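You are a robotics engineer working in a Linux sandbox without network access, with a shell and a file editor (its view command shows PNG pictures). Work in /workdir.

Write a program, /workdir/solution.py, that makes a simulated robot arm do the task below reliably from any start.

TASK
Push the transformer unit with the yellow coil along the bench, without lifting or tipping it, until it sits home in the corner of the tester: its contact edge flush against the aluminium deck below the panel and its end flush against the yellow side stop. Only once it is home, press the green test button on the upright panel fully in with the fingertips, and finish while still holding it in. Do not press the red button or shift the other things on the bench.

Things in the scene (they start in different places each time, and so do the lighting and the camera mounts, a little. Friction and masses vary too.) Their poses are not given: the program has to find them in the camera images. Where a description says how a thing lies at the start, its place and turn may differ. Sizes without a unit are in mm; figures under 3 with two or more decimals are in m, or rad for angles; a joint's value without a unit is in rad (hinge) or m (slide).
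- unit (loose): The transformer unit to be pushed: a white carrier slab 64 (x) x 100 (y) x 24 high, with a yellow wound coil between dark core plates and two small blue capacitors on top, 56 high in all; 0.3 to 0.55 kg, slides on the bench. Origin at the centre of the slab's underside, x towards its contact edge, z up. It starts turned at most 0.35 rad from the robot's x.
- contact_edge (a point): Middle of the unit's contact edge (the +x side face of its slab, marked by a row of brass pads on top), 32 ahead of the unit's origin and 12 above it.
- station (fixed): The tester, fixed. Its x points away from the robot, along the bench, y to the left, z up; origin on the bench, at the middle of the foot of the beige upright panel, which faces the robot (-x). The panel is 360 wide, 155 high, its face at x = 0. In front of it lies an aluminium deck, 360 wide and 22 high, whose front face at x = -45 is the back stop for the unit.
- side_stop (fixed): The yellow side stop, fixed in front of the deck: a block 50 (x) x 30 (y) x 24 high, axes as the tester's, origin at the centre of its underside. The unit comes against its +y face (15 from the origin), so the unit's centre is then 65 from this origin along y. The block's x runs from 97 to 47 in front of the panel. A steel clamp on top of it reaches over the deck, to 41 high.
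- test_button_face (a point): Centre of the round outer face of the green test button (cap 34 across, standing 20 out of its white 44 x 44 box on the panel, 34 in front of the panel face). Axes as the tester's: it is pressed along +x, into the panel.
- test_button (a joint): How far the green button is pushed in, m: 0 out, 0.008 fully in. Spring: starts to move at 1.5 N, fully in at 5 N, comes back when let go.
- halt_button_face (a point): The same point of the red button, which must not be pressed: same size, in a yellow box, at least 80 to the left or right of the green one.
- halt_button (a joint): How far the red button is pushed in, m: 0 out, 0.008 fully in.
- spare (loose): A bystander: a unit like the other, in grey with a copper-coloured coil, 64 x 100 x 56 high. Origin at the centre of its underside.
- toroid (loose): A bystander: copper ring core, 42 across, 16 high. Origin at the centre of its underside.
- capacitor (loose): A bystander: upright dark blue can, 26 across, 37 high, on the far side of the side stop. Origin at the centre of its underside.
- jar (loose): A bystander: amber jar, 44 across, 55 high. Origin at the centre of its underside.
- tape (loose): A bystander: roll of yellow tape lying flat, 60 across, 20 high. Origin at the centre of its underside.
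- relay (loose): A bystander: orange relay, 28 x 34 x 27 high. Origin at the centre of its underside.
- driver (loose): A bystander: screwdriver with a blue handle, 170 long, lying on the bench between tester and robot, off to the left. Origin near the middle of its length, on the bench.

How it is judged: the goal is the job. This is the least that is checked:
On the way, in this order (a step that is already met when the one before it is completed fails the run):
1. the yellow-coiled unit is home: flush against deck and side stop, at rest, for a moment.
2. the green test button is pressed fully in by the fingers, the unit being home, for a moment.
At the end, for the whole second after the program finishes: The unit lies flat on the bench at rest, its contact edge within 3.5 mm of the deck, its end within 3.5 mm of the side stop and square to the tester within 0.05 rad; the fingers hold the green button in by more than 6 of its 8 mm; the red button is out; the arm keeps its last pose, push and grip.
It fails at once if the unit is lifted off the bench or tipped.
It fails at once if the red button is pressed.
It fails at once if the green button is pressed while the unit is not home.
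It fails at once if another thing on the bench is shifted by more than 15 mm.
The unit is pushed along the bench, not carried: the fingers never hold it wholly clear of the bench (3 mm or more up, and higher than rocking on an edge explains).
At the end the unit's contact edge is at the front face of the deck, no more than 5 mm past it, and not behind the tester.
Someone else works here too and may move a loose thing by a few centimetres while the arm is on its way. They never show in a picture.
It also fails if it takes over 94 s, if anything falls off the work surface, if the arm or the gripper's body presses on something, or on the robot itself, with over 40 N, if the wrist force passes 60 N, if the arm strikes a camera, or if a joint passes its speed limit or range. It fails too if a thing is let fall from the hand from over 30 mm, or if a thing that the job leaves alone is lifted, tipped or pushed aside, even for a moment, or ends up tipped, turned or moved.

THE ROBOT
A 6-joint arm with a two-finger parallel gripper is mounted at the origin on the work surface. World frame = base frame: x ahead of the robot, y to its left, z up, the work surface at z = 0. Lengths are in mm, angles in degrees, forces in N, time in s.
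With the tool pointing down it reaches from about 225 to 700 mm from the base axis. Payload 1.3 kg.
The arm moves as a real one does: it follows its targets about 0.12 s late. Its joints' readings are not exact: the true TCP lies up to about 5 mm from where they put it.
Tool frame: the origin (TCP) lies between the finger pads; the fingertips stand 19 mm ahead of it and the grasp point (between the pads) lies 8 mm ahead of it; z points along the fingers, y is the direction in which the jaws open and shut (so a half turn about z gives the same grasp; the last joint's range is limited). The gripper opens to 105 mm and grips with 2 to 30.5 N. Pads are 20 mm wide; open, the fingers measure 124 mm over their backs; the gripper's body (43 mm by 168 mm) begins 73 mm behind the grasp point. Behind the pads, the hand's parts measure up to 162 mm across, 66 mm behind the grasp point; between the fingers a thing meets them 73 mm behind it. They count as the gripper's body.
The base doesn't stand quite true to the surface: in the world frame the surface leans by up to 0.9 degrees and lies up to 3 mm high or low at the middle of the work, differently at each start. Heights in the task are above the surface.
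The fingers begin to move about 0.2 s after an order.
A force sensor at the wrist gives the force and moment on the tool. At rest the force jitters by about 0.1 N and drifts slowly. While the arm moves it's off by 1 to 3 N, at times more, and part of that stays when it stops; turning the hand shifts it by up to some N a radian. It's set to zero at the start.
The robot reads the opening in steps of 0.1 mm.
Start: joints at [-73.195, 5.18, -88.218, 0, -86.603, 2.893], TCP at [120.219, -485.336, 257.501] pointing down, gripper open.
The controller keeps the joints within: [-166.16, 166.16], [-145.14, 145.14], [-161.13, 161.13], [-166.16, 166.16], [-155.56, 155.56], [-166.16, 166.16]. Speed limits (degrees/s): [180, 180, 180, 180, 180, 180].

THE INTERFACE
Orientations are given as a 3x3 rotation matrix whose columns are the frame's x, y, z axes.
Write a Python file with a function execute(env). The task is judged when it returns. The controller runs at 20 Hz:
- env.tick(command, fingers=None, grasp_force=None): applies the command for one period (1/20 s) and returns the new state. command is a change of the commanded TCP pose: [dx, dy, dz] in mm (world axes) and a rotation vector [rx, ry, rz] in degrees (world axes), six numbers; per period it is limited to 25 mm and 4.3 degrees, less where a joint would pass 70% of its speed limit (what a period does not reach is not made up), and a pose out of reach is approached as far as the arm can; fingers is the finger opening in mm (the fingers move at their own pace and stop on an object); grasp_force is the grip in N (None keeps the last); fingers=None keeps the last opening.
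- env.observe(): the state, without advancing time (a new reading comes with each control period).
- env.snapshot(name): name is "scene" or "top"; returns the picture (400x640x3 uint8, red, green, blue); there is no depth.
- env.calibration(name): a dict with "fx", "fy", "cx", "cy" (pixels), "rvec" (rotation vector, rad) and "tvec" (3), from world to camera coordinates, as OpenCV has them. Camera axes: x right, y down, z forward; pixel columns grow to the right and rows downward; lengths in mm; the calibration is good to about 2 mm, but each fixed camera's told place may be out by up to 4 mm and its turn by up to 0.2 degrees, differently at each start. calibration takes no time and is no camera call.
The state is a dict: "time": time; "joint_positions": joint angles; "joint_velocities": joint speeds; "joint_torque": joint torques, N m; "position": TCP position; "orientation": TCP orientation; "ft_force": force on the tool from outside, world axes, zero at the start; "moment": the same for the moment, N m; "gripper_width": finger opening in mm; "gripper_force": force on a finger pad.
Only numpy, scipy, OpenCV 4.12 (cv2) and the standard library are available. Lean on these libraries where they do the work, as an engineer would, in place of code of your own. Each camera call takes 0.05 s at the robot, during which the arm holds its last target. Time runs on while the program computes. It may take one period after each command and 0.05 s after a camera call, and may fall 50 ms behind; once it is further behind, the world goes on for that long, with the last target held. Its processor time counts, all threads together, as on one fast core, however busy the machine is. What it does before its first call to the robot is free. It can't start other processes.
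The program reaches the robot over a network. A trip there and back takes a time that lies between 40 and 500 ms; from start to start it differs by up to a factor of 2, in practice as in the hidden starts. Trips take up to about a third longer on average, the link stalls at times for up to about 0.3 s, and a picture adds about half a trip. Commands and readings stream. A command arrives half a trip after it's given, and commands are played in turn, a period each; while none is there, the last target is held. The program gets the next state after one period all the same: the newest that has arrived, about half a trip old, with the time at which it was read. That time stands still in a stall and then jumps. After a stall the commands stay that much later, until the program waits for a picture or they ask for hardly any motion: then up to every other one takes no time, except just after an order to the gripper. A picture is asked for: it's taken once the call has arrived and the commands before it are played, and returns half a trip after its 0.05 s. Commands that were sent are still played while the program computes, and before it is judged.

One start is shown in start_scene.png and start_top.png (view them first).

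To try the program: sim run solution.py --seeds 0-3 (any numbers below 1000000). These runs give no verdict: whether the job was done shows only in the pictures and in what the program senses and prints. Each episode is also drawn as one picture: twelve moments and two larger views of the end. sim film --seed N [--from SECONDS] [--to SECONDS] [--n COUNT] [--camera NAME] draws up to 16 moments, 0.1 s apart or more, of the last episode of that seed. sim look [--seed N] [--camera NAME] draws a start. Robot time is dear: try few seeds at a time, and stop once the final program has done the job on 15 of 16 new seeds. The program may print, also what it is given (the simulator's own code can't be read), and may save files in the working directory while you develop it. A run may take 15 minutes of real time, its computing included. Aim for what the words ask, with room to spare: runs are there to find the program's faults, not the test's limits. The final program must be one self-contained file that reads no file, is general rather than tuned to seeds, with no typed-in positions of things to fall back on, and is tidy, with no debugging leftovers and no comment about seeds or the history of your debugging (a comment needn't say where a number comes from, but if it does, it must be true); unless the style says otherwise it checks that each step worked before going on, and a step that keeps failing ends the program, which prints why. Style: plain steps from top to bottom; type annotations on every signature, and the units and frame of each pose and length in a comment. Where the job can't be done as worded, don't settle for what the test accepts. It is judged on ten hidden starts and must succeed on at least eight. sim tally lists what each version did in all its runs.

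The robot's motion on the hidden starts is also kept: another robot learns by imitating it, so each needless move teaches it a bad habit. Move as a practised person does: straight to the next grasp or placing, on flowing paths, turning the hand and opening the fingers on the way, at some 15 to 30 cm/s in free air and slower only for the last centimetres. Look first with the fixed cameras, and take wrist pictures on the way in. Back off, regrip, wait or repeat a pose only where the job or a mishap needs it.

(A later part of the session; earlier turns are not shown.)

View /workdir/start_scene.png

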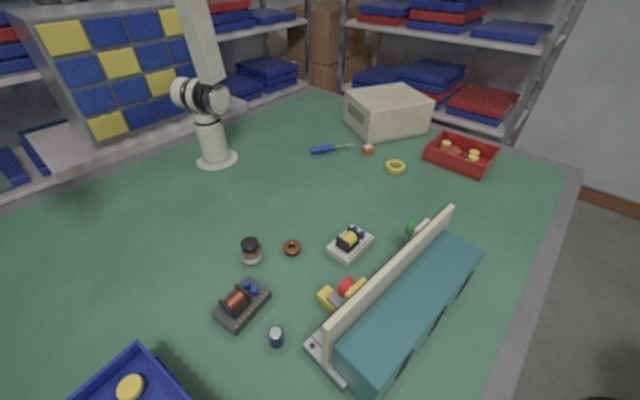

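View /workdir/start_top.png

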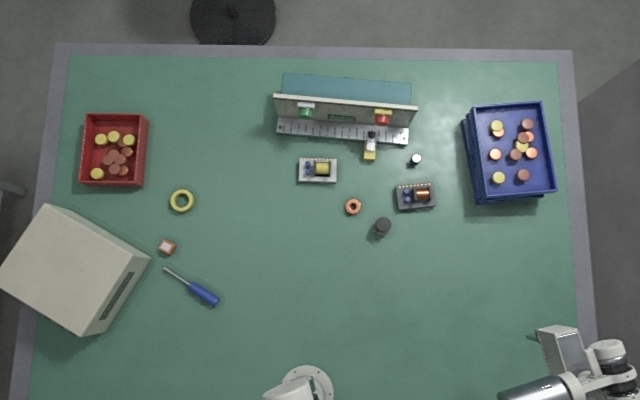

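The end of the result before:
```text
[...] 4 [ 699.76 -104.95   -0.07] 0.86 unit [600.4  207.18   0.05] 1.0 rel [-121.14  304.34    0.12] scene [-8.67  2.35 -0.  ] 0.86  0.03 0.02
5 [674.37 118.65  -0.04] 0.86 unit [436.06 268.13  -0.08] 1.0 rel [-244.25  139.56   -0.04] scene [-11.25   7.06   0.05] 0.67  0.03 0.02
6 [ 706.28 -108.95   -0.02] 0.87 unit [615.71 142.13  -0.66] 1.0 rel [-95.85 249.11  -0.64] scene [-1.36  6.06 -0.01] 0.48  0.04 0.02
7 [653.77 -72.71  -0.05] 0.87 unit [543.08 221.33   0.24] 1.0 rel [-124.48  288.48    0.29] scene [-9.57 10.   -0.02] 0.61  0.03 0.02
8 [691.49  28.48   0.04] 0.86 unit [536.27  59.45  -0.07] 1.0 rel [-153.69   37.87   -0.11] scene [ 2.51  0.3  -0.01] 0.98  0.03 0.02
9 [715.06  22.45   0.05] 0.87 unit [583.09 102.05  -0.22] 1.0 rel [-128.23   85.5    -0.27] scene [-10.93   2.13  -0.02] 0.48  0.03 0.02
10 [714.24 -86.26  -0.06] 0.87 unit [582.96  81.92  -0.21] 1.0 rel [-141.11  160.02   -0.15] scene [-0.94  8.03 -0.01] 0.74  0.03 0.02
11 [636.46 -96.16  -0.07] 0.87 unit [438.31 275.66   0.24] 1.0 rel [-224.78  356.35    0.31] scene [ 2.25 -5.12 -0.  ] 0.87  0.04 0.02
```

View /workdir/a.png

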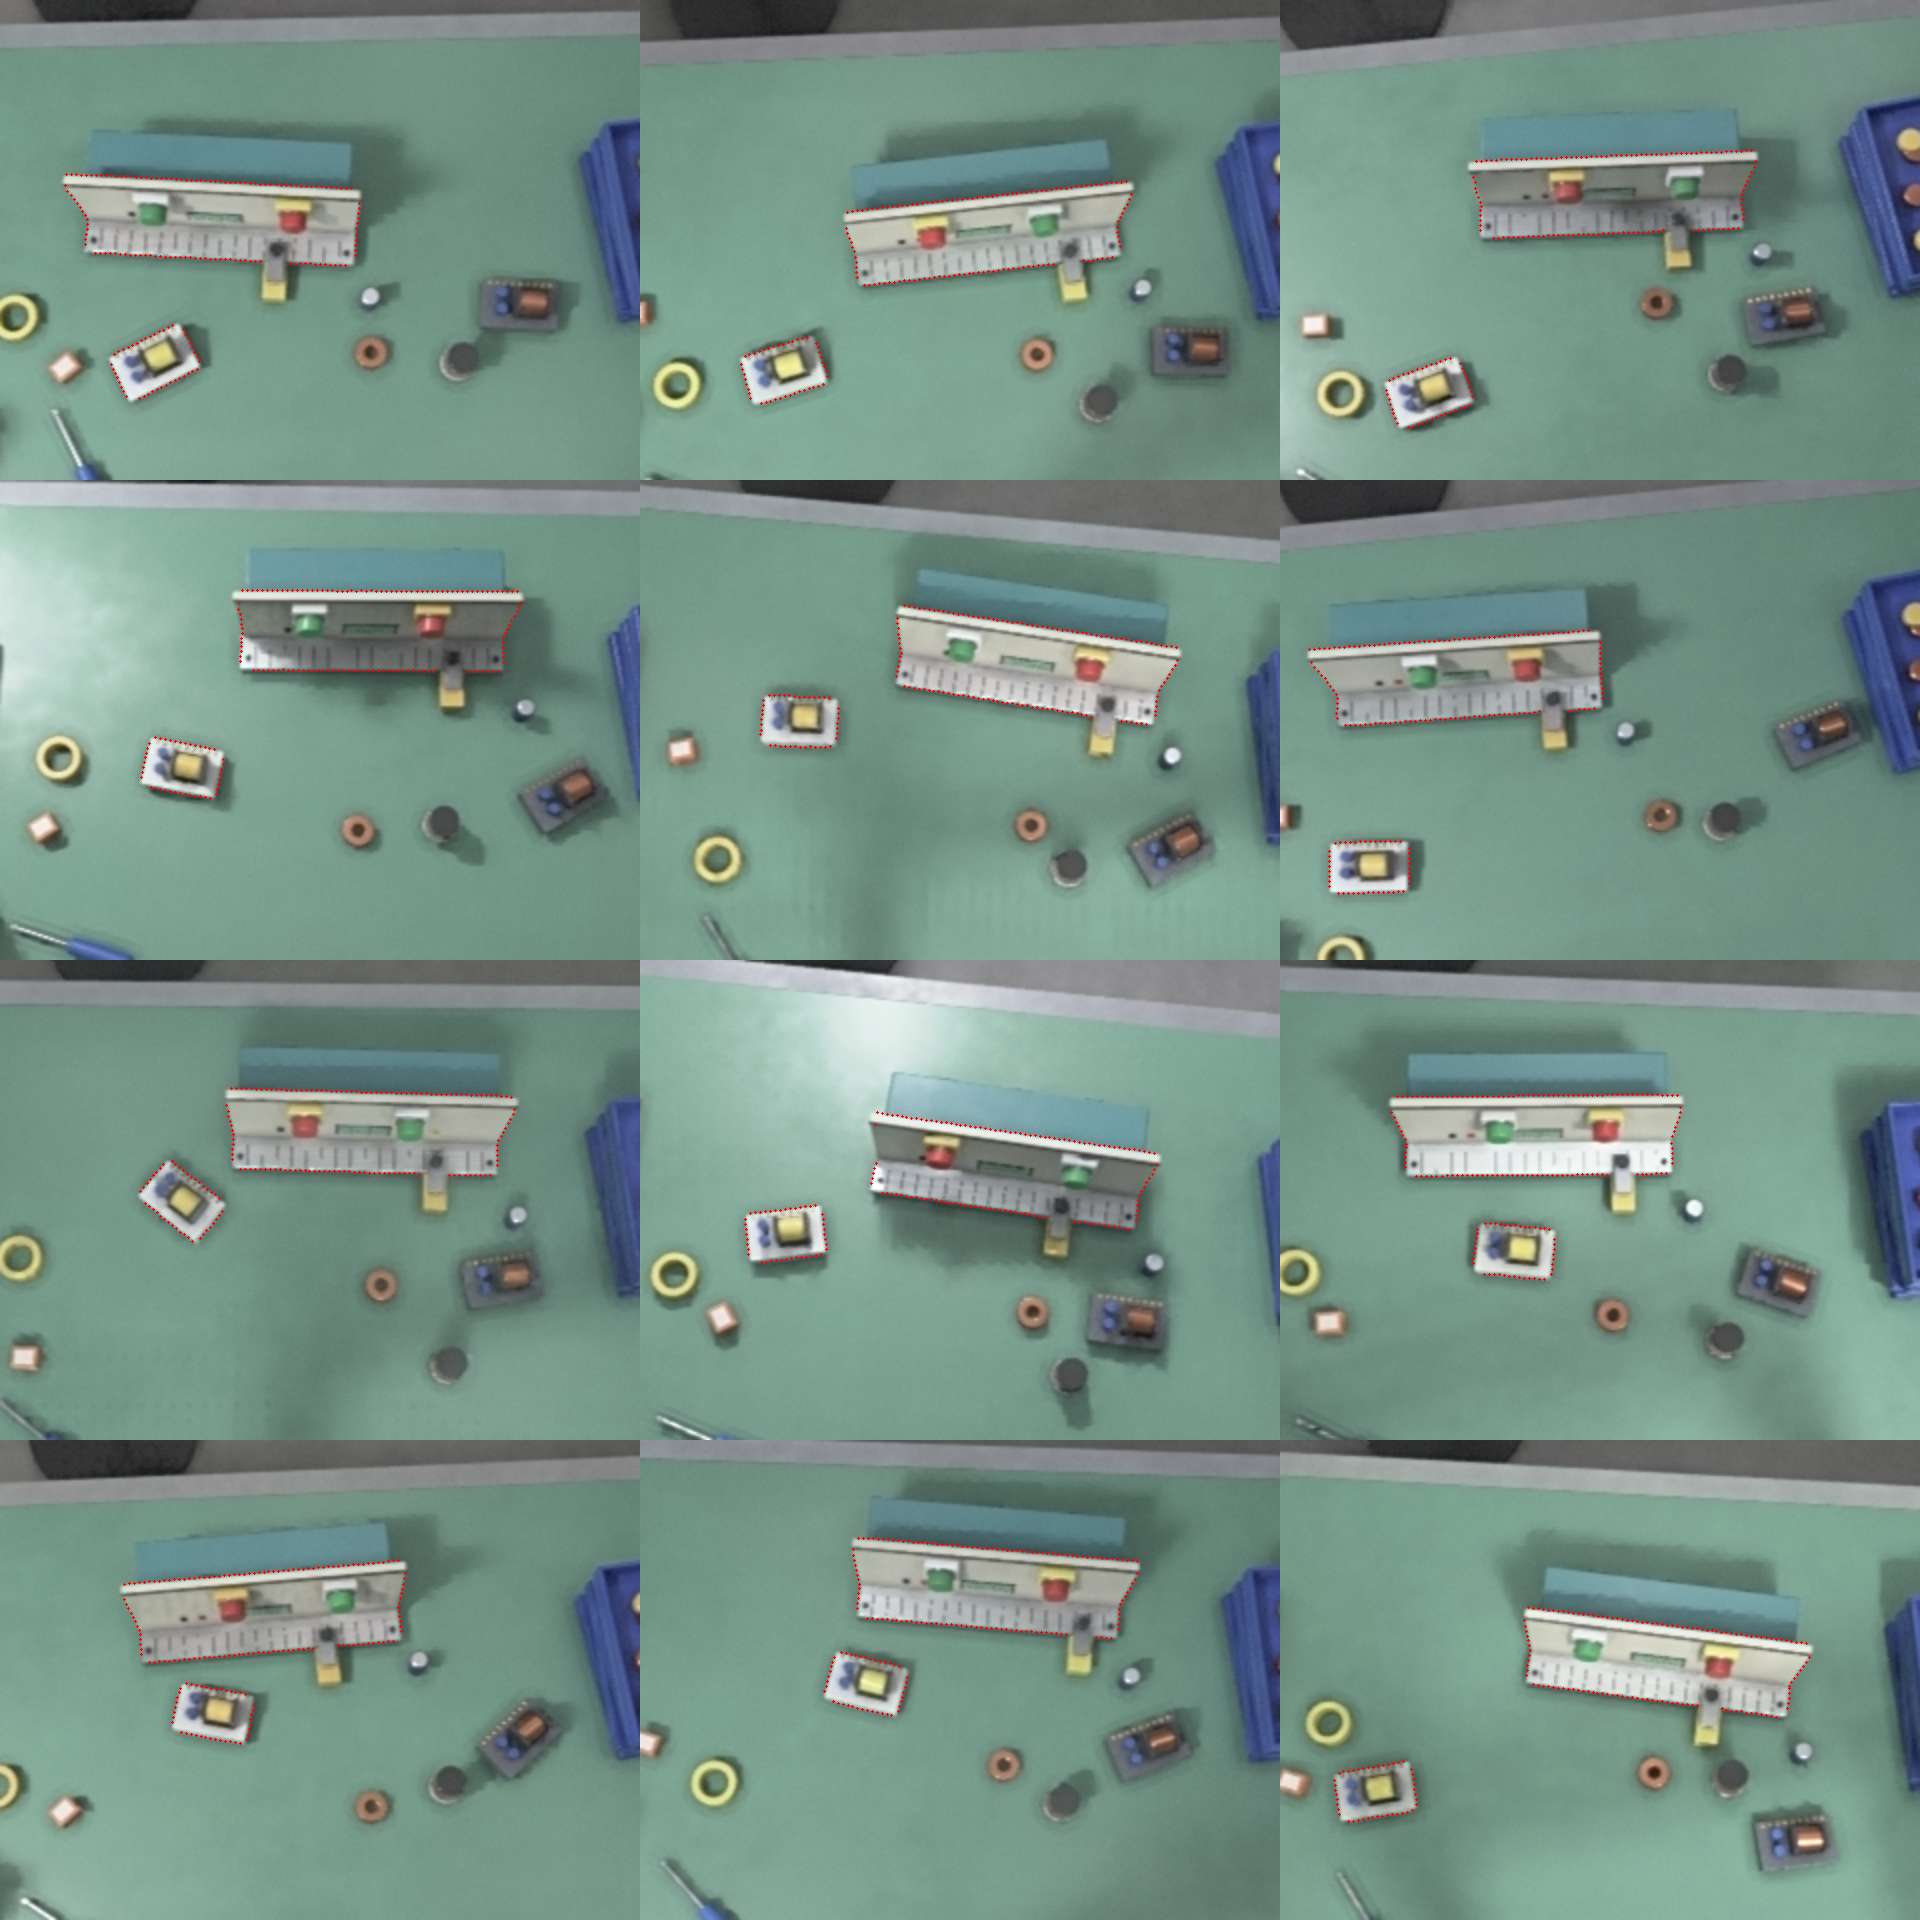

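```bash
cd /workdir; mkdir -p log; (cat vis.py; cat <<'E'
import pickle
def hand(yaw,lean):
    return Rotation.from_euler('ZYX',[yaw,-lean,np.pi])
def execute(env):
    L=[];pics=[]
    s=env.observe();C={'p':np.array(s['position']),'R':Rotation.from_matrix(s['orientation']),'tag':''}
    def step(p,R,**k):
        s=env.tick(np.r_[p-C['p'],(R*C['R'].inv()).as_rotvec(degrees=True)],**k);C['p']=p;C['R']=R
        L.append(dict(s,cp=p,cR=R.as_matrix(),tag=C['tag']));return s
    def move(p,R,T,**k):
        p0,R0=C['p'],C['R'];n=int(T*20);rv=(R*R0.inv()).as_rotvec()
        for i in range(1,n+1):
            u=i/n;u=u*u*(3-2*u);step(p0+u*(p-p0),Rotation.from_rotvec(u*rv)*R0,**k)
    def wait(n):
        for _ in range(n): s=step(C['p'],C['R'])
        return s
    def shot():
        pics.append((env.snapshot('top'),env.snapshot('scene'),env.observe()))
    def guard(d,v,F,mx):
        f0=wait(6)['ft_force']
        for i in range(int(mx/v*20)):
            s=step(C['p']+d*v/20,C['R'])
            if -(s['ft_force']-f0)@d>F:break
        wait(12)
    shot();v=View(pics[0][0],env.calibration('top'))
    st,_=find_station(v);u,_=find_unit(v)
    phi=np.radians(35);lean=np.radians(20)
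    def cage(u,back,z):
        R=hand(u[2]-phi,lean);t=np.array([np.cos(phi),-np.sin(phi)])
        c=np.array([-11,20])-back*t
        return place(u,np.array([[*c,z]]))[0]-R.apply([10,0,19]),R
    try:
        C['tag']='go';p,R=cage(u,18,90);move(p,R,3.5,fingers=73,grasp_force=30);wait(4);shot()
        p,R=cage(u,18,22);move(p,R,1);wait(4);shot()
        C['tag']='down';guard(np.array([0,0,-1.]),8,2,30)
        z=(C['p']+R.apply([10,0,19]))[2]+6;print('z',z)
        C['tag']='push';p,R=cage(u,0,z);move(C['p']+[0,0,6],R,.3);move(p,R,1);wait(4);shot()
        g=np.r_[place(st,np.array([[-87.,0,0]]))[0,:2],st[2]]
        p,R=cage(g,0,z);move(p,R,2);wait(4);shot()
        ex=np.array([np.cos(st[2]),np.sin(st[2]),0]);ey=np.cross([0,0,1],ex)
        C['tag']='deck';guard(ex,8,8,25);shot()
        C['tag']='stop';guard(-ey,8,12,60);shot()
        C['tag']='up';move(C['p']-10*ex+5*ey,R,.5);move(C['p']+[-20,0,100],R,1);wait(4);shot()
        move(C['p'],hand(st[2],np.radians(30)),1.5,fingers=0);wait(10);shot()
    finally:
        pickle.dump((L,pics,env.calibration('top'),env.calibration('scene')),open('log/ex.pkl','wb'))
E
) > ex.py; sim run ex.py --seeds 8 --film; cat > l.py <<'E'
import pickle,numpy as np,cv2
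np.set_printoptions(suppress=True,linewidth=200,precision=1)
L,pics,ct,cs=pickle.load(open('log/ex.pkl','rb'))
for i,s in enumerate(L):
    if i%(8 if s['tag'] in('go','up') else 3)==0: print(s['tag'],round(s['time'],2),s['cp'],s['position']-s['cp'],s['ft_force'],round(s['gripper_width'],1),round(s['gripper_force'],1),s['joint_positions'])
T=[cv2.resize(p[0][70:250,220:420,::-1],None,fx=2.4,fy=2.4,interpolation=2) for p in pics[1:9]]+[cv2.resize(p[1][100:280,260:460,::-1],None,fx=2.4,fy=2.4,interpolation=2) for p in pics[1:9]]
cv2.imwrite('a.png',np.vstack([np.hstack(T[i:i+4]) for i in range(0,16,4)]))
E
python3 l.py
```

View /workdir/a.png

```text
seed 8: ran (29.52 s, 0.05 s of it while the program computed)
  peaks (forces smoothed over 0.04 s; joint_speed as a share of its limit): {'wrist_N': 19.44, 'joint_speed': 0.3}; upsets: ['unit was moved 16 mm at 3.3 s']
  printed:
    z 22.80000000000001
seed 8 drawn, picture: /workdir/pics/film_13_8.png
1 run
go 0.5 [ 120.3 -484.4  256.1] [-0.2 -0.3  0.1] [ 0.1  0.  -0.1] 105.1 0.0 [-73.2   5.2 -88.3   0.  -86.6   2.9]
go 0.9 [ 137.3 -458.1  249.3] [-13.7 -21.4   6.7] [ 0.5  0.3 -0.3] 82.1 0.0 [-72.6   4.2 -89.5   0.  -86.1   3.1]
go 1.29 [ 176.5 -397.8  233.7] [-26.6 -41.6  11.9] [ 1.1 -0.   0.7] 73.0 0.0 [-68.2  -2.1 -97.1   0.3 -83.5   5. ]
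go 1.69 [ 230.9 -313.8  211.9] [-35.1 -55.2  15.4] [-1.4  0.4  0.3] 73.0 0.0 [ -58.8  -12.1 -108.5    0.4  -79.6    9.9]
go 2.09 [ 293.9 -216.7  186.8] [-39.7 -62.2  17.4] [ 0.5  0.7 -1.4] 73.0 0.0 [ -43.2  -22.  -119.5   -0.9  -75.4   20.2]
go 2.48 [ 358.6 -117.   161. ] [-49.7 -75.7  20.8] [ 1.2  0.5 -0.2] 73.0 0.0 [ -25.2  -26.3 -125.8   -4.   -71.3   33.3]
go 2.88 [418.2 -25.2 137.2] [ -63.1 -100.1   30.3] [ 0.1 -0.3  0.9] 73.0 0.0 [ -10.5  -24.8 -127.1   -7.9  -67.1   45.5]
go 3.28 [465.8  48.3 118.2] [-53.2 -80.8  22.5] [ 0.   1.7 -1.8] 73.0 0.0 [   6.5  -15.7 -124.5  -13.6  -61.4   59.5]
go 3.7 [494.7  92.9 106.6] [-31.8 -48.1  14.3] [ 1.4 -0.9  1.2] 73.0 0.0 [  17.2   -4.3 -117.9  -18.3  -57.7   68.4]
go 4.1 [500.3 101.5 104.4] [ -7.1 -10.9   4.6] [ 0.8  0.4 -0.5] 73.0 0.0 [  22.1    3.2 -112.6  -21.   -56.2   72.2]
go 5.03 [500.3 101.5  85.3] [ 1.4 -0.  18.9] [ 0.6 -0.4  0.6] 73.0 0.0 [  23.1    5.3 -111.1  -21.6  -55.6   73.1]
go 5.42 [500.3 101.5  47.1] [ 0.5 -0.1 24.1] [ 0.9 -1.1  0.3] 73.0 0.0 [  23.1    8.  -112.7  -22.8  -51.7   75. ]
go 5.82 [500.3 101.5  36.4] [-0.2 -0.   3.2] [1.5 0.5 0.3] 73.0 0.0 [  23.1   11.  -113.9  -24.2  -48.    77.1]
down 6.44 [500.3 101.5  36.4] [ 0.2 -0.6  1.3] [ 0.9 -0.2  0.4] 73.0 0.0 [  23.    11.2 -113.9  -24.3  -47.7   77.3]
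down 6.6 [500.3 101.5  36.4] [ 0.2 -0.6  1.3] [ 0.9 -0.2  0.5] 73.0 0.0 [  23.    11.2 -113.9  -24.3  -47.7   77.3]
down 6.76 [500.3 101.5  35.6] [ 0.2 -0.6  2.1] [ 1.  -0.1  0.5] 73.0 0.0 [  23.    11.2 -113.9  -24.3  -47.7   77.3]
down 6.9 [500.3 101.5  34.4] [ 0.2 -0.6  3.3] [ 0.8 -0.2  0.5] 73.0 0.0 [  23.    11.2 -113.9  -24.3  -47.7   77.3]
down 7.06 [500.3 101.5  33.2] [ 0.4 -0.5  3.9] [ 1.1  0.1 -0. ] 73.0 0.0 [  23.    11.3 -114.   -24.3  -47.6   77.4]
down 7.21 [500.3 101.5  32. ] [ 0.2 -0.6  3.5] [ 0.4 -0.2  1.4] 73.0 0.4 [  23.    11.4 -114.   -24.4  -47.4   77.5]
down 7.34 [500.3 101.5  31.2] [ 0.7 -0.5  3.9] [-0.1 -0.4  3.6] 73.0 1.4 [  23.    11.5 -114.   -24.5  -47.3   77.5]
down 7.51 [500.3 101.5  31.2] [ 1.4 -0.3  3.5] [-0.6 -0.4  8. ] 73.0 2.8 [  23.    11.6 -114.   -24.6  -47.1   77.6]
down 7.66 [500.3 101.5  31.2] [ 1.6 -0.2  3.5] [-0.9 -0.4  7.9] 73.0 2.9 [  23.    11.6 -114.   -24.6  -47.1   77.7]
down 7.82 [500.3 101.5  31.2] [ 1.6 -0.2  3.5] [-0.8 -0.5  7.8] 73.0 2.9 [  23.    11.6 -114.   -24.6  -47.1   77.7]
push 7.97 [500.3 101.5  31.7] [ 1.7 -0.2  3. ] [-0.8 -0.5  7.9] 73.0 2.9 [  23.    11.6 -114.   -24.6  -47.1   77.7]
push 8.11 [500.3 101.5  35.7] [ 1.6 -0.2 -1. ] [-0.8 -0.4  7.9] 73.0 2.9 [  23.    11.6 -114.   -24.6  -47.1   77.7]
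push 8.27 [500.4 101.4  37.2] [ 1.5 -0.2 -2.4] [1.  0.8 7.2] 73.0 3.0 [  23.    11.6 -114.   -24.6  -47.1   77.6]
push 8.41 [501.7 100.3  37.2] [-1.2  0.4 -2.1] [2.1 1.  4.1] 73.0 1.9 [  23.    11.5 -114.   -24.4  -47.5   77.4]
push 8.56 [504.2  98.3  37.2] [-4.5  1.9 -1.9] [1.  1.7 3.3] 73.0 1.6 [  23.    11.5 -114.   -24.3  -47.7   77.2]
push 8.71 [507.3  95.8  37.2] [-6.9  2.7 -1.4] [0.7 1.  0.3] 73.0 0.3 [  22.7   11.5 -113.9  -24.2  -47.7   76.9]
push 8.86 [510.3  93.3  37.2] [-6.2  2.7  1.4] [1.4 0.4 0.5] 73.0 0.0 [  22.3   11.5 -113.5  -24.1  -47.7   76.5]
push 9.01 [512.8  91.3  37.2] [-4.6  2.5  2.5] [ 1.3 -0.1  0.4] 73.0 0.0 [  21.9   11.8 -113.   -24.1  -47.6   76. ]
push 9.16 [514.2  90.2  37.2] [-3.   1.6  1.8] [0.2 0.5 1.1] 73.0 0.6 [  21.5   12.2 -112.6  -24.   -47.5   75.6]
push 9.31 [514.3  90.1  37.2] [-0.6  0.4  1.8] [0.5 1.2 1.3] 73.0 0.6 [  21.2   12.5 -112.2  -23.9  -47.4   75.2]
push 9.93 [514.4  90.1  37.2] [ 0.3 -0.4  1.6] [0.3 1.5 2. ] 73.0 1.0 [  21.1   12.6 -112.1  -23.9  -47.4   75.1]
push 10.07 [516.1  89.1  37.2] [-1.4  0.6  1.6] [0.3 1.6 2.2] 73.0 1.1 [  21.1   12.6 -112.1  -23.9  -47.4   75.1]
push 10.22 [519.6  87.1  37.2] [-4.1  2.   1.6] [0.2 1.3 2.8] 73.0 1.3 [  21.    12.7 -112.   -23.9  -47.4   74.9]
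push 10.38 [524.4  84.3  37.2] [-6.3  3.2  1.5] [0.4 1.6 2.8] 73.0 1.4 [  20.6   13.  -111.7  -23.8  -47.2   74.2]
push 10.52 [530.4  80.8  37.2] [-8.6  4.5  1.5] [0.  1.6 2.9] 73.0 1.4 [  20.2   13.3 -111.3  -23.7  -47.    73.4]
push 10.67 [537.2  76.9  37.2] [-10.2   5.4   1.4] [0.4 2.2 3.4] 73.0 1.4 [  19.6   13.9 -110.6  -23.5  -46.8   72.2]
push 10.81 [544.4  72.8  37.2] [-11.5   6.1   1.4] [0.1 1.1 2.8] 73.0 1.3 [  18.9   14.5 -109.9  -23.2  -46.5   70.8]
push 10.97 [551.6  68.6  37.2] [-11.3   5.6   1.2] [-1.5  1.2  3.5] 73.0 1.9 [  18.    15.3 -108.9  -22.9  -46.2   68.9]
push 11.02 [558.7  64.5  37.2] [-16.3   8.5   1.2] [-0.1  1.3  3.1] 73.0 1.8 [  17.8   15.5 -108.6  -22.8  -46.1   68.5]
push 11.27 [565.2  60.7  37.2] [-13.6   7.    1.2] [0.2 1.2 3.5] 73.0 1.8 [  16.8   16.5 -107.4  -22.3  -45.7   66.4]
push 11.41 [570.9  57.5  37.2] [-18.3   9.8   1.1] [-0.6  0.9  3.3] 73.0 1.9 [  16.7   16.6 -107.2  -22.2  -45.6   65.9]
push 11.57 [575.3  54.9  37.2] [-15.9   8.7   1.1] [0.3 0.8 3.1] 73.0 1.6 [  16.    17.3 -106.3  -21.9  -45.4   64.4]
push 11.72 [578.2  53.2  37.2] [-12.    6.2   1.1] [0.  0.8 2.7] 73.0 1.6 [  15.3   18.1 -105.3  -21.5  -45.1   62.8]
push 11.88 [579.3  52.6  37.2] [-7.6  3.7  1.1] [-0.1  0.7  3. ] 73.0 1.5 [  14.7   18.7 -104.5  -21.2  -45.    61.5]
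push 12.03 [579.3  52.6  37.2] [-3.4  1.2  1. ] [0.3 0.4 2.1] 73.0 1.4 [  14.3   19.2 -103.9  -21.   -44.9   60.5]
deck 12.71 [579.3  52.6  37.2] [-0.8 -0.6  0.8] [-4.4  0.9  4.9] 73.0 3.0 [  14.    19.6 -103.4  -20.7  -44.8   59.6]
deck 12.85 [579.3  52.6  37.2] [-0.8 -0.6  0.8] [-4.4  0.9  5. ] 73.0 3.0 [  14.    19.6 -103.4  -20.7  -44.8   59.6]
deck 13.01 [580.1  52.6  37.2] [-1.6 -0.6  0.8] [-4.3  0.8  5. ] 73.0 3.0 [  14.    19.6 -103.4  -20.7  -44.8   59.6]
deck 13.15 [581.3  52.7  37.2] [-2.6 -0.8  0.8] [-4.6  0.5  5.3] 73.0 3.3 [  14.    19.6 -103.4  -20.7  -44.8   59.6]
deck 13.29 [582.5  52.8  37.2] [-3.  -1.2  0.7] [-7.  -0.1  7.1] 73.1 4.5 [  13.9   19.7 -103.3  -20.7  -44.9   59.5]
deck 13.46 [583.7  52.8  37.2] [-3.5 -1.7  0.6] [-9.2 -1.1  8.6] 73.1 5.6 [  13.9   19.9 -103.   -20.7  -45.    59.5]
deck 13.6 [584.9  52.9  37.2] [-4.  -2.1  0.5] [-10.7  -1.6  10. ] 73.1 6.6 [  13.8   20.  -102.9  -20.7  -45.1   59.4]
deck 13.76 [586.1  52.9  37.2] [-4.4 -2.4  0.5] [-13.1  -1.7  11.8] 73.1 7.7 [  13.8   20.2 -102.6  -20.7  -45.2   59.4]
deck 13.9 [586.1  52.9  37.2] [-3.4 -2.6  0.4] [-13.5  -2.   12.2] 73.1 8.5 [  13.7   20.4 -102.4  -20.7  -45.3   59.3]
deck 14.06 [586.1  52.9  37.2] [-2.9 -2.8  0.3] [-14.   -2.2  12.3] 73.1 8.7 [  13.7   20.5 -102.3  -20.6  -45.3   59.3]
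deck 14.21 [586.1  52.9  37.2] [-2.9 -2.7  0.4] [-14.   -2.2  12.3] 73.1 8.7 [  13.7   20.5 -102.3  -20.6  -45.3   59.2]
deck 14.35 [586.1  52.9  37.2] [-2.9 -2.8  0.4] [-13.7  -2.3  12.2] 73.1 8.7 [  13.7   20.5 -102.3  -20.6  -45.3   59.3]
stop 14.95 [586.1  52.9  37.2] [-2.9 -2.8  0.4] [-13.6  -2.4  12.1] 73.1 8.7 [  13.7   20.5 -102.3  -20.6  -45.3   59.3]
stop 15.11 [586.1  52.9  37.2] [-2.9 -2.7  0.4] [-13.6  -2.3  12.1] 73.1 8.7 [  13.7   20.5 -102.3  -20.6  -45.3   59.3]
stop 15.25 [586.1  51.7  37.2] [-3.  -1.5  0.3] [-13.6  -2.4  12.1] 73.1 8.7 [  13.7   20.5 -102.3  -20.6  -45.3   59.3]
stop 15.38 [586.2  50.5  37.2] [-3.  -0.4  0.4] [-13.3  -0.9  12.1] 73.1 8.7 [  13.7   20.5 -102.3  -20.6  -45.3   59.2]
stop 15.54 [586.2  49.3  37.2] [-2.9  0.4  0.4] [-12.    0.7  11.2] 73.1 8.2 [  13.6   20.5 -102.3  -20.5  -45.3   59. ]
stop 15.71 [586.3  48.1  37.2] [-2.4  0.9  0.5] [-10.    0.9   9.9] 73.1 7.2 [  13.5   20.5 -102.3  -20.5  -45.2   58.9]
stop 15.86 [586.3  46.9  37.2] [-2.   1.6  0.5] [-9.1  2.   9.2] 73.1 6.7 [  13.4   20.5 -102.3  -20.5  -45.1   58.7]
stop 16.01 [586.4  45.7  37.2] [-1.6  2.1  0.6] [-8.1  2.9  8.3] 73.1 6.3 [  13.4   20.5 -102.3  -20.4  -45.    58.6]
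stop 16.16 [586.5  44.5  37.2] [-1.3  2.6  0.6] [-7.2  3.3  7.9] 73.1 5.9 [  13.3   20.5 -102.3  -20.4  -44.9   58.4]
stop 16.3 [586.5  43.3  37.2] [-1.   3.   0.6] [-7.5  3.5  8.1] 73.1 5.7 [  13.2   20.5 -102.3  -20.3  -44.9   58.3]
stop 16.46 [586.6  42.1  37.2] [-0.8  3.   0.6] [-7.3  4.1  8. ] 73.1 5.6 [  13.    20.5 -102.3  -20.3  -44.8   58.1]
stop 16.59 [586.6  40.9  37.2] [-0.7  3.3  0.6] [-7.3  3.5  8.7] 73.1 5.6 [  12.9   20.5 -102.3  -20.3  -44.8   58. ]
stop 16.76 [586.7  39.7  37.2] [-0.5  3.2  0.6] [-7.4  4.2  9. ] 73.1 5.7 [  12.8   20.5 -102.3  -20.2  -44.7   57.8]
stop 16.91 [586.7  38.5  37.2] [-0.3  3.3  0.6] [-7.7  4.1  9.1] 73.1 5.8 [  12.6   20.5 -102.3  -20.2  -44.7   57.7]
stop 17.05 [586.8  37.3  37.2] [-0.2  3.5  0.6] [-8.3  4.5 10.1] 73.1 6.2 [  12.5   20.5 -102.3  -20.2  -44.7   57.5]
stop 17.21 [586.8  36.1  37.2] [-0.1  3.5  0.6] [-8.8  4.6 10.4] 73.1 6.3 [  12.4   20.5 -102.3  -20.1  -44.6   57.4]
stop 17.36 [586.9  34.9  37.2] [0.1 3.6 0.6] [-8.5  4.8 10.2] 73.1 6.4 [  12.3   20.5 -102.3  -20.1  -44.6   57.3]
stop 17.51 [586.9  33.7  37.2] [0.2 3.8 0.6] [-9.5  4.5 11.1] 73.1 6.8 [  12.2   20.5 -102.3  -20.1  -44.5   57.1]
stop 17.6 [587.   32.5  37.2] [0.2 4.3 0.6] [-10.3   4.9  11.6] 73.1 7.1 [  12.1   20.5 -102.3  -20.   -44.5   57. ]
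stop 17.81 [587.   31.3  37.2] [0.4 4.1 0.6] [-10.2   5.   11.6] 73.1 7.2 [  11.9   20.5 -102.3  -20.   -44.5   56.8]
stop 17.95 [587.1  30.1  37.2] [0.5 4.9 0.6] [-9.6  4.5 11.5] 73.1 7.1 [  11.9   20.5 -102.3  -20.   -44.5   56.8]
stop 18.11 [587.1  28.9  37.2] [0.6 4.9 0.6] [-10.2   5.1  12.4] 73.1 7.4 [  11.7   20.5 -102.3  -19.9  -44.4   56.6]
stop 18.24 [587.2  27.7  37.2] [0.7 5.  0.6] [-9.2  4.5 10.8] 73.1 6.6 [  11.6   20.4 -102.3  -19.9  -44.4   56.5]
stop 18.41 [587.3  26.5  37.2] [0.9 4.8 0.6] [-9.   4.7 11. ] 73.1 6.6 [  11.5   20.4 -102.3  -19.9  -44.3   56.3]
stop 18.55 [587.3  25.3  37.2] [1.2 4.7 0.7] [-7.5  3.8  9.4] 73.1 5.5 [  11.3   20.4 -102.3  -19.9  -44.3   56.2]
stop 18.7 [587.4  24.1  37.2] [1.3 4.6 0.7] [-8.2  4.3  9.6] 73.1 5.8 [  11.2   20.4 -102.3  -19.8  -44.2   56. ]
stop 18.86 [587.4  22.9  37.2] [1.5 4.4 0.7] [-6.9  3.7  8.6] 73.0 5.1 [  11.    20.4 -102.3  -19.8  -44.2   55.9]
stop 19.0 [587.5  21.7  37.2] [1.6 4.4 0.7] [-6.6  3.7  8.4] 73.0 4.8 [  10.9   20.4 -102.3  -19.8  -44.1   55.8]
stop 19.15 [587.5  20.5  37.2] [1.6 4.4 0.7] [-6.5  3.7  8. ] 73.0 4.7 [  10.8   20.4 -102.3  -19.7  -44.1   55.6]
stop 19.31 [587.6  19.3  37.2] [1.7 4.3 0.8] [-6.1  3.9  8.1] 73.0 4.7 [  10.6   20.4 -102.3  -19.7  -44.    55.5]
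stop 19.46 [587.6  18.1  37.2] [1.7 4.3 0.7] [-6.5  4.   8.4] 73.0 4.7 [  10.5   20.4 -102.3  -19.7  -44.    55.3]
stop 19.58 [587.7  16.9  37.2] [1.7 4.5 0.8] [-6.5  3.9  7.9] 73.0 4.7 [  10.4   20.4 -102.4  -19.6  -44.    55.2]
stop 19.76 [587.7  15.8  37.2] [1.7 4.3 0.7] [-6.6  3.7  8.3] 73.0 4.7 [  10.2   20.3 -102.4  -19.6  -43.9   55. ]
stop 19.9 [587.8  14.6  37.2] [1.7 4.3 0.7] [-6.7  3.9  8.5] 73.0 4.8 [  10.1   20.3 -102.4  -19.6  -43.9   54.9]
stop 20.05 [587.8  13.4  37.2] [1.7 4.3 0.8] [-6.6  4.1  8.2] 73.0 4.8 [  10.    20.3 -102.4  -19.5  -43.8   54.7]
stop 20.2 [587.9  12.2  37.2] [1.7 4.3 0.7] [-6.6  3.6  8. ] 73.0 4.8 [   9.8   20.3 -102.4  -19.5  -43.8   54.6]
stop 20.34 [588.   11.   37.2] [1.7 4.4 0.7] [-6.3  3.4  8.2] 73.0 4.8 [   9.7   20.3 -102.5  -19.4  -43.8   54.4]
stop 20.5 [588.    9.8  37.2] [1.7 4.3 0.7] [-6.8  3.9  8.2] 73.0 4.8 [   9.6   20.3 -102.5  -19.4  -43.7   54.3]
stop 20.52 [588.1   8.6  37.2] [1.6 5.3 0.7] [-6.7  3.7  7.9] 73.0 4.8 [   9.5   20.3 -102.5  -19.4  -43.7   54.3]
stop 20.81 [588.1   7.4  37.2] [1.7 4.2 0.7] [-6.5  3.9  8. ] 73.0 4.7 [   9.3   20.2 -102.5  -19.3  -43.6   54. ]
stop 20.95 [588.2   6.2  37.2] [1.7 4.6 0.8] [-6.4  3.8  8.1] 73.0 4.7 [   9.2   20.2 -102.5  -19.3  -43.6   53.9]
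stop 21.09 [588.2   5.   37.2] [1.6 4.7 0.7] [-6.6  3.9  8.1] 73.0 4.7 [   9.1   20.2 -102.5  -19.3  -43.6   53.7]
stop 21.26 [588.3   3.8  37.2] [1.7 4.6 0.8] [-6.4  3.5  8.1] 73.0 4.7 [   8.9   20.2 -102.5  -19.2  -43.5   53.6]
stop 21.39 [588.3   2.6  37.2] [1.7 4.7 0.7] [-6.5  3.8  8.1] 73.0 4.7 [   8.8   20.2 -102.5  -19.2  -43.5   53.4]
stop 21.55 [588.4   1.4  37.2] [1.7 4.6 0.8] [-6.5  3.8  8.3] 73.0 4.7 [   8.7   20.2 -102.6  -19.2  -43.5   53.3]
stop 21.7 [588.4   0.2  37.2] [1.7 4.6 0.7] [-6.7  3.8  8.1] 73.0 4.7 [   8.5   20.2 -102.6  -19.1  -43.4   53.1]
stop 21.85 [588.5  -1.   37.2] [1.7 4.6 0.7] [-6.6  3.9  8.2] 73.0 4.7 [   8.4   20.2 -102.6  -19.1  -43.4   53. ]
stop 22.01 [588.5  -2.2  37.2] [1.7 5.  0.7] [-6.9  5.5  8.6] 73.0 5.3 [   8.3   20.1 -102.6  -19.   -43.4   52.8]
stop 22.16 [588.6  -3.4  37.2] [1.7 6.1 0.7] [-7.5  7.3  8.8] 73.0 5.8 [   8.3   20.1 -102.6  -18.9  -43.3   52.6]
stop 22.3 [588.6  -4.6  37.2] [1.7 7.  0.7] [-7.7  8.7  8.9] 73.0 6.0 [   8.2   20.1 -102.6  -18.8  -43.3   52.5]
stop 22.45 [588.7  -5.8  37.2] [1.8 7.9 0.7] [-7.5 10.8  8.7] 73.1 6.4 [   8.2   20.1 -102.6  -18.7  -43.2   52.4]
stop 22.58 [588.7  -5.8  37.2] [2.  7.6 0.8] [-7.1 11.9  8.2] 73.1 6.3 [   8.1   20.1 -102.6  -18.7  -43.1   52.2]
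stop 22.75 [588.7  -5.8  37.2] [2.3 7.2 0.8] [-6.5 12.9  7.9] 73.1 6.4 [   8.    20.1 -102.6  -18.6  -43.1   52.1]
stop 22.91 [588.7  -5.8  37.2] [3.3 3.9 1.5] [-1.   6.9  6.9] 73.1 3.7 [   7.7   20.1 -102.6  -18.7  -42.9   52.1]
stop 23.06 [588.7  -5.8  37.2] [3.4 3.6 1.5] [-1.1  7.2  6.9] 73.1 3.7 [   7.7   20.1 -102.6  -18.7  -42.9   52. ]
up 23.84 [582.1  -2.9  37.2] [9.8 0.1 1.8] [1.7 2.9 3.3] 73.0 1.7 [   7.6   20.  -102.6  -18.7  -42.9   52. ]
up 24.24 [576.4  -1.3  47.6] [ 3.7 -3.3 -8.4] [ 2.3 -0.6  4.2] 73.0 2.5 [   7.7   18.4 -104.7  -19.2  -42.8   52.9]
up 24.63 [565.5  -1.3 102. ] [  5.9  -1.1 -38.4] [1.4 0.7 0. ] 73.0 0.0 [   8.1   15.  -105.3  -18.2  -45.9   51.7]
up 25.03 [558.5  -1.3 137.2] [  3.   -0.7 -15.9] [2.7 0.7 0. ] 73.0 0.0 [   8.4    8.8 -104.6  -16.5  -52.3   49.3]
up 25.9 [558.5  -1.3 137.2] [-0.  -0.6  1.2] [ 1.1 -0.   0.3] 73.0 0.0 [   8.4    7.2 -104.1  -16.1  -54.3   48.6]
up 26.28 [558.5  -1.3 137.2] [1.2 1.1 2.8] [ 1.3 -0.6  0.1] 22.1 0.0 [   8.2    5.8 -105.6  -15.6  -51.8   44.3]
up 26.71 [558.5  -1.3 137.2] [0.8 0.5 2. ] [2.  0.9 1. ] 0.4 0.0 [   6.9    2.9 -109.3  -13.   -46.2   32.6]
up 27.11 [558.5  -1.3 137.2] [0.6 0.3 2.1] [ 2.7 -0.2  1. ] 0.4 0.0 [   4.3   -0.2 -113.    -6.1  -39.6   13.2]
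up 27.51 [558.5  -1.3 137.2] [0.7 0.  2.3] [1.9 0.4 0.6] 0.4 0.0 [   2.5   -1.4 -114.3   -0.1  -36.9    0.2]
```

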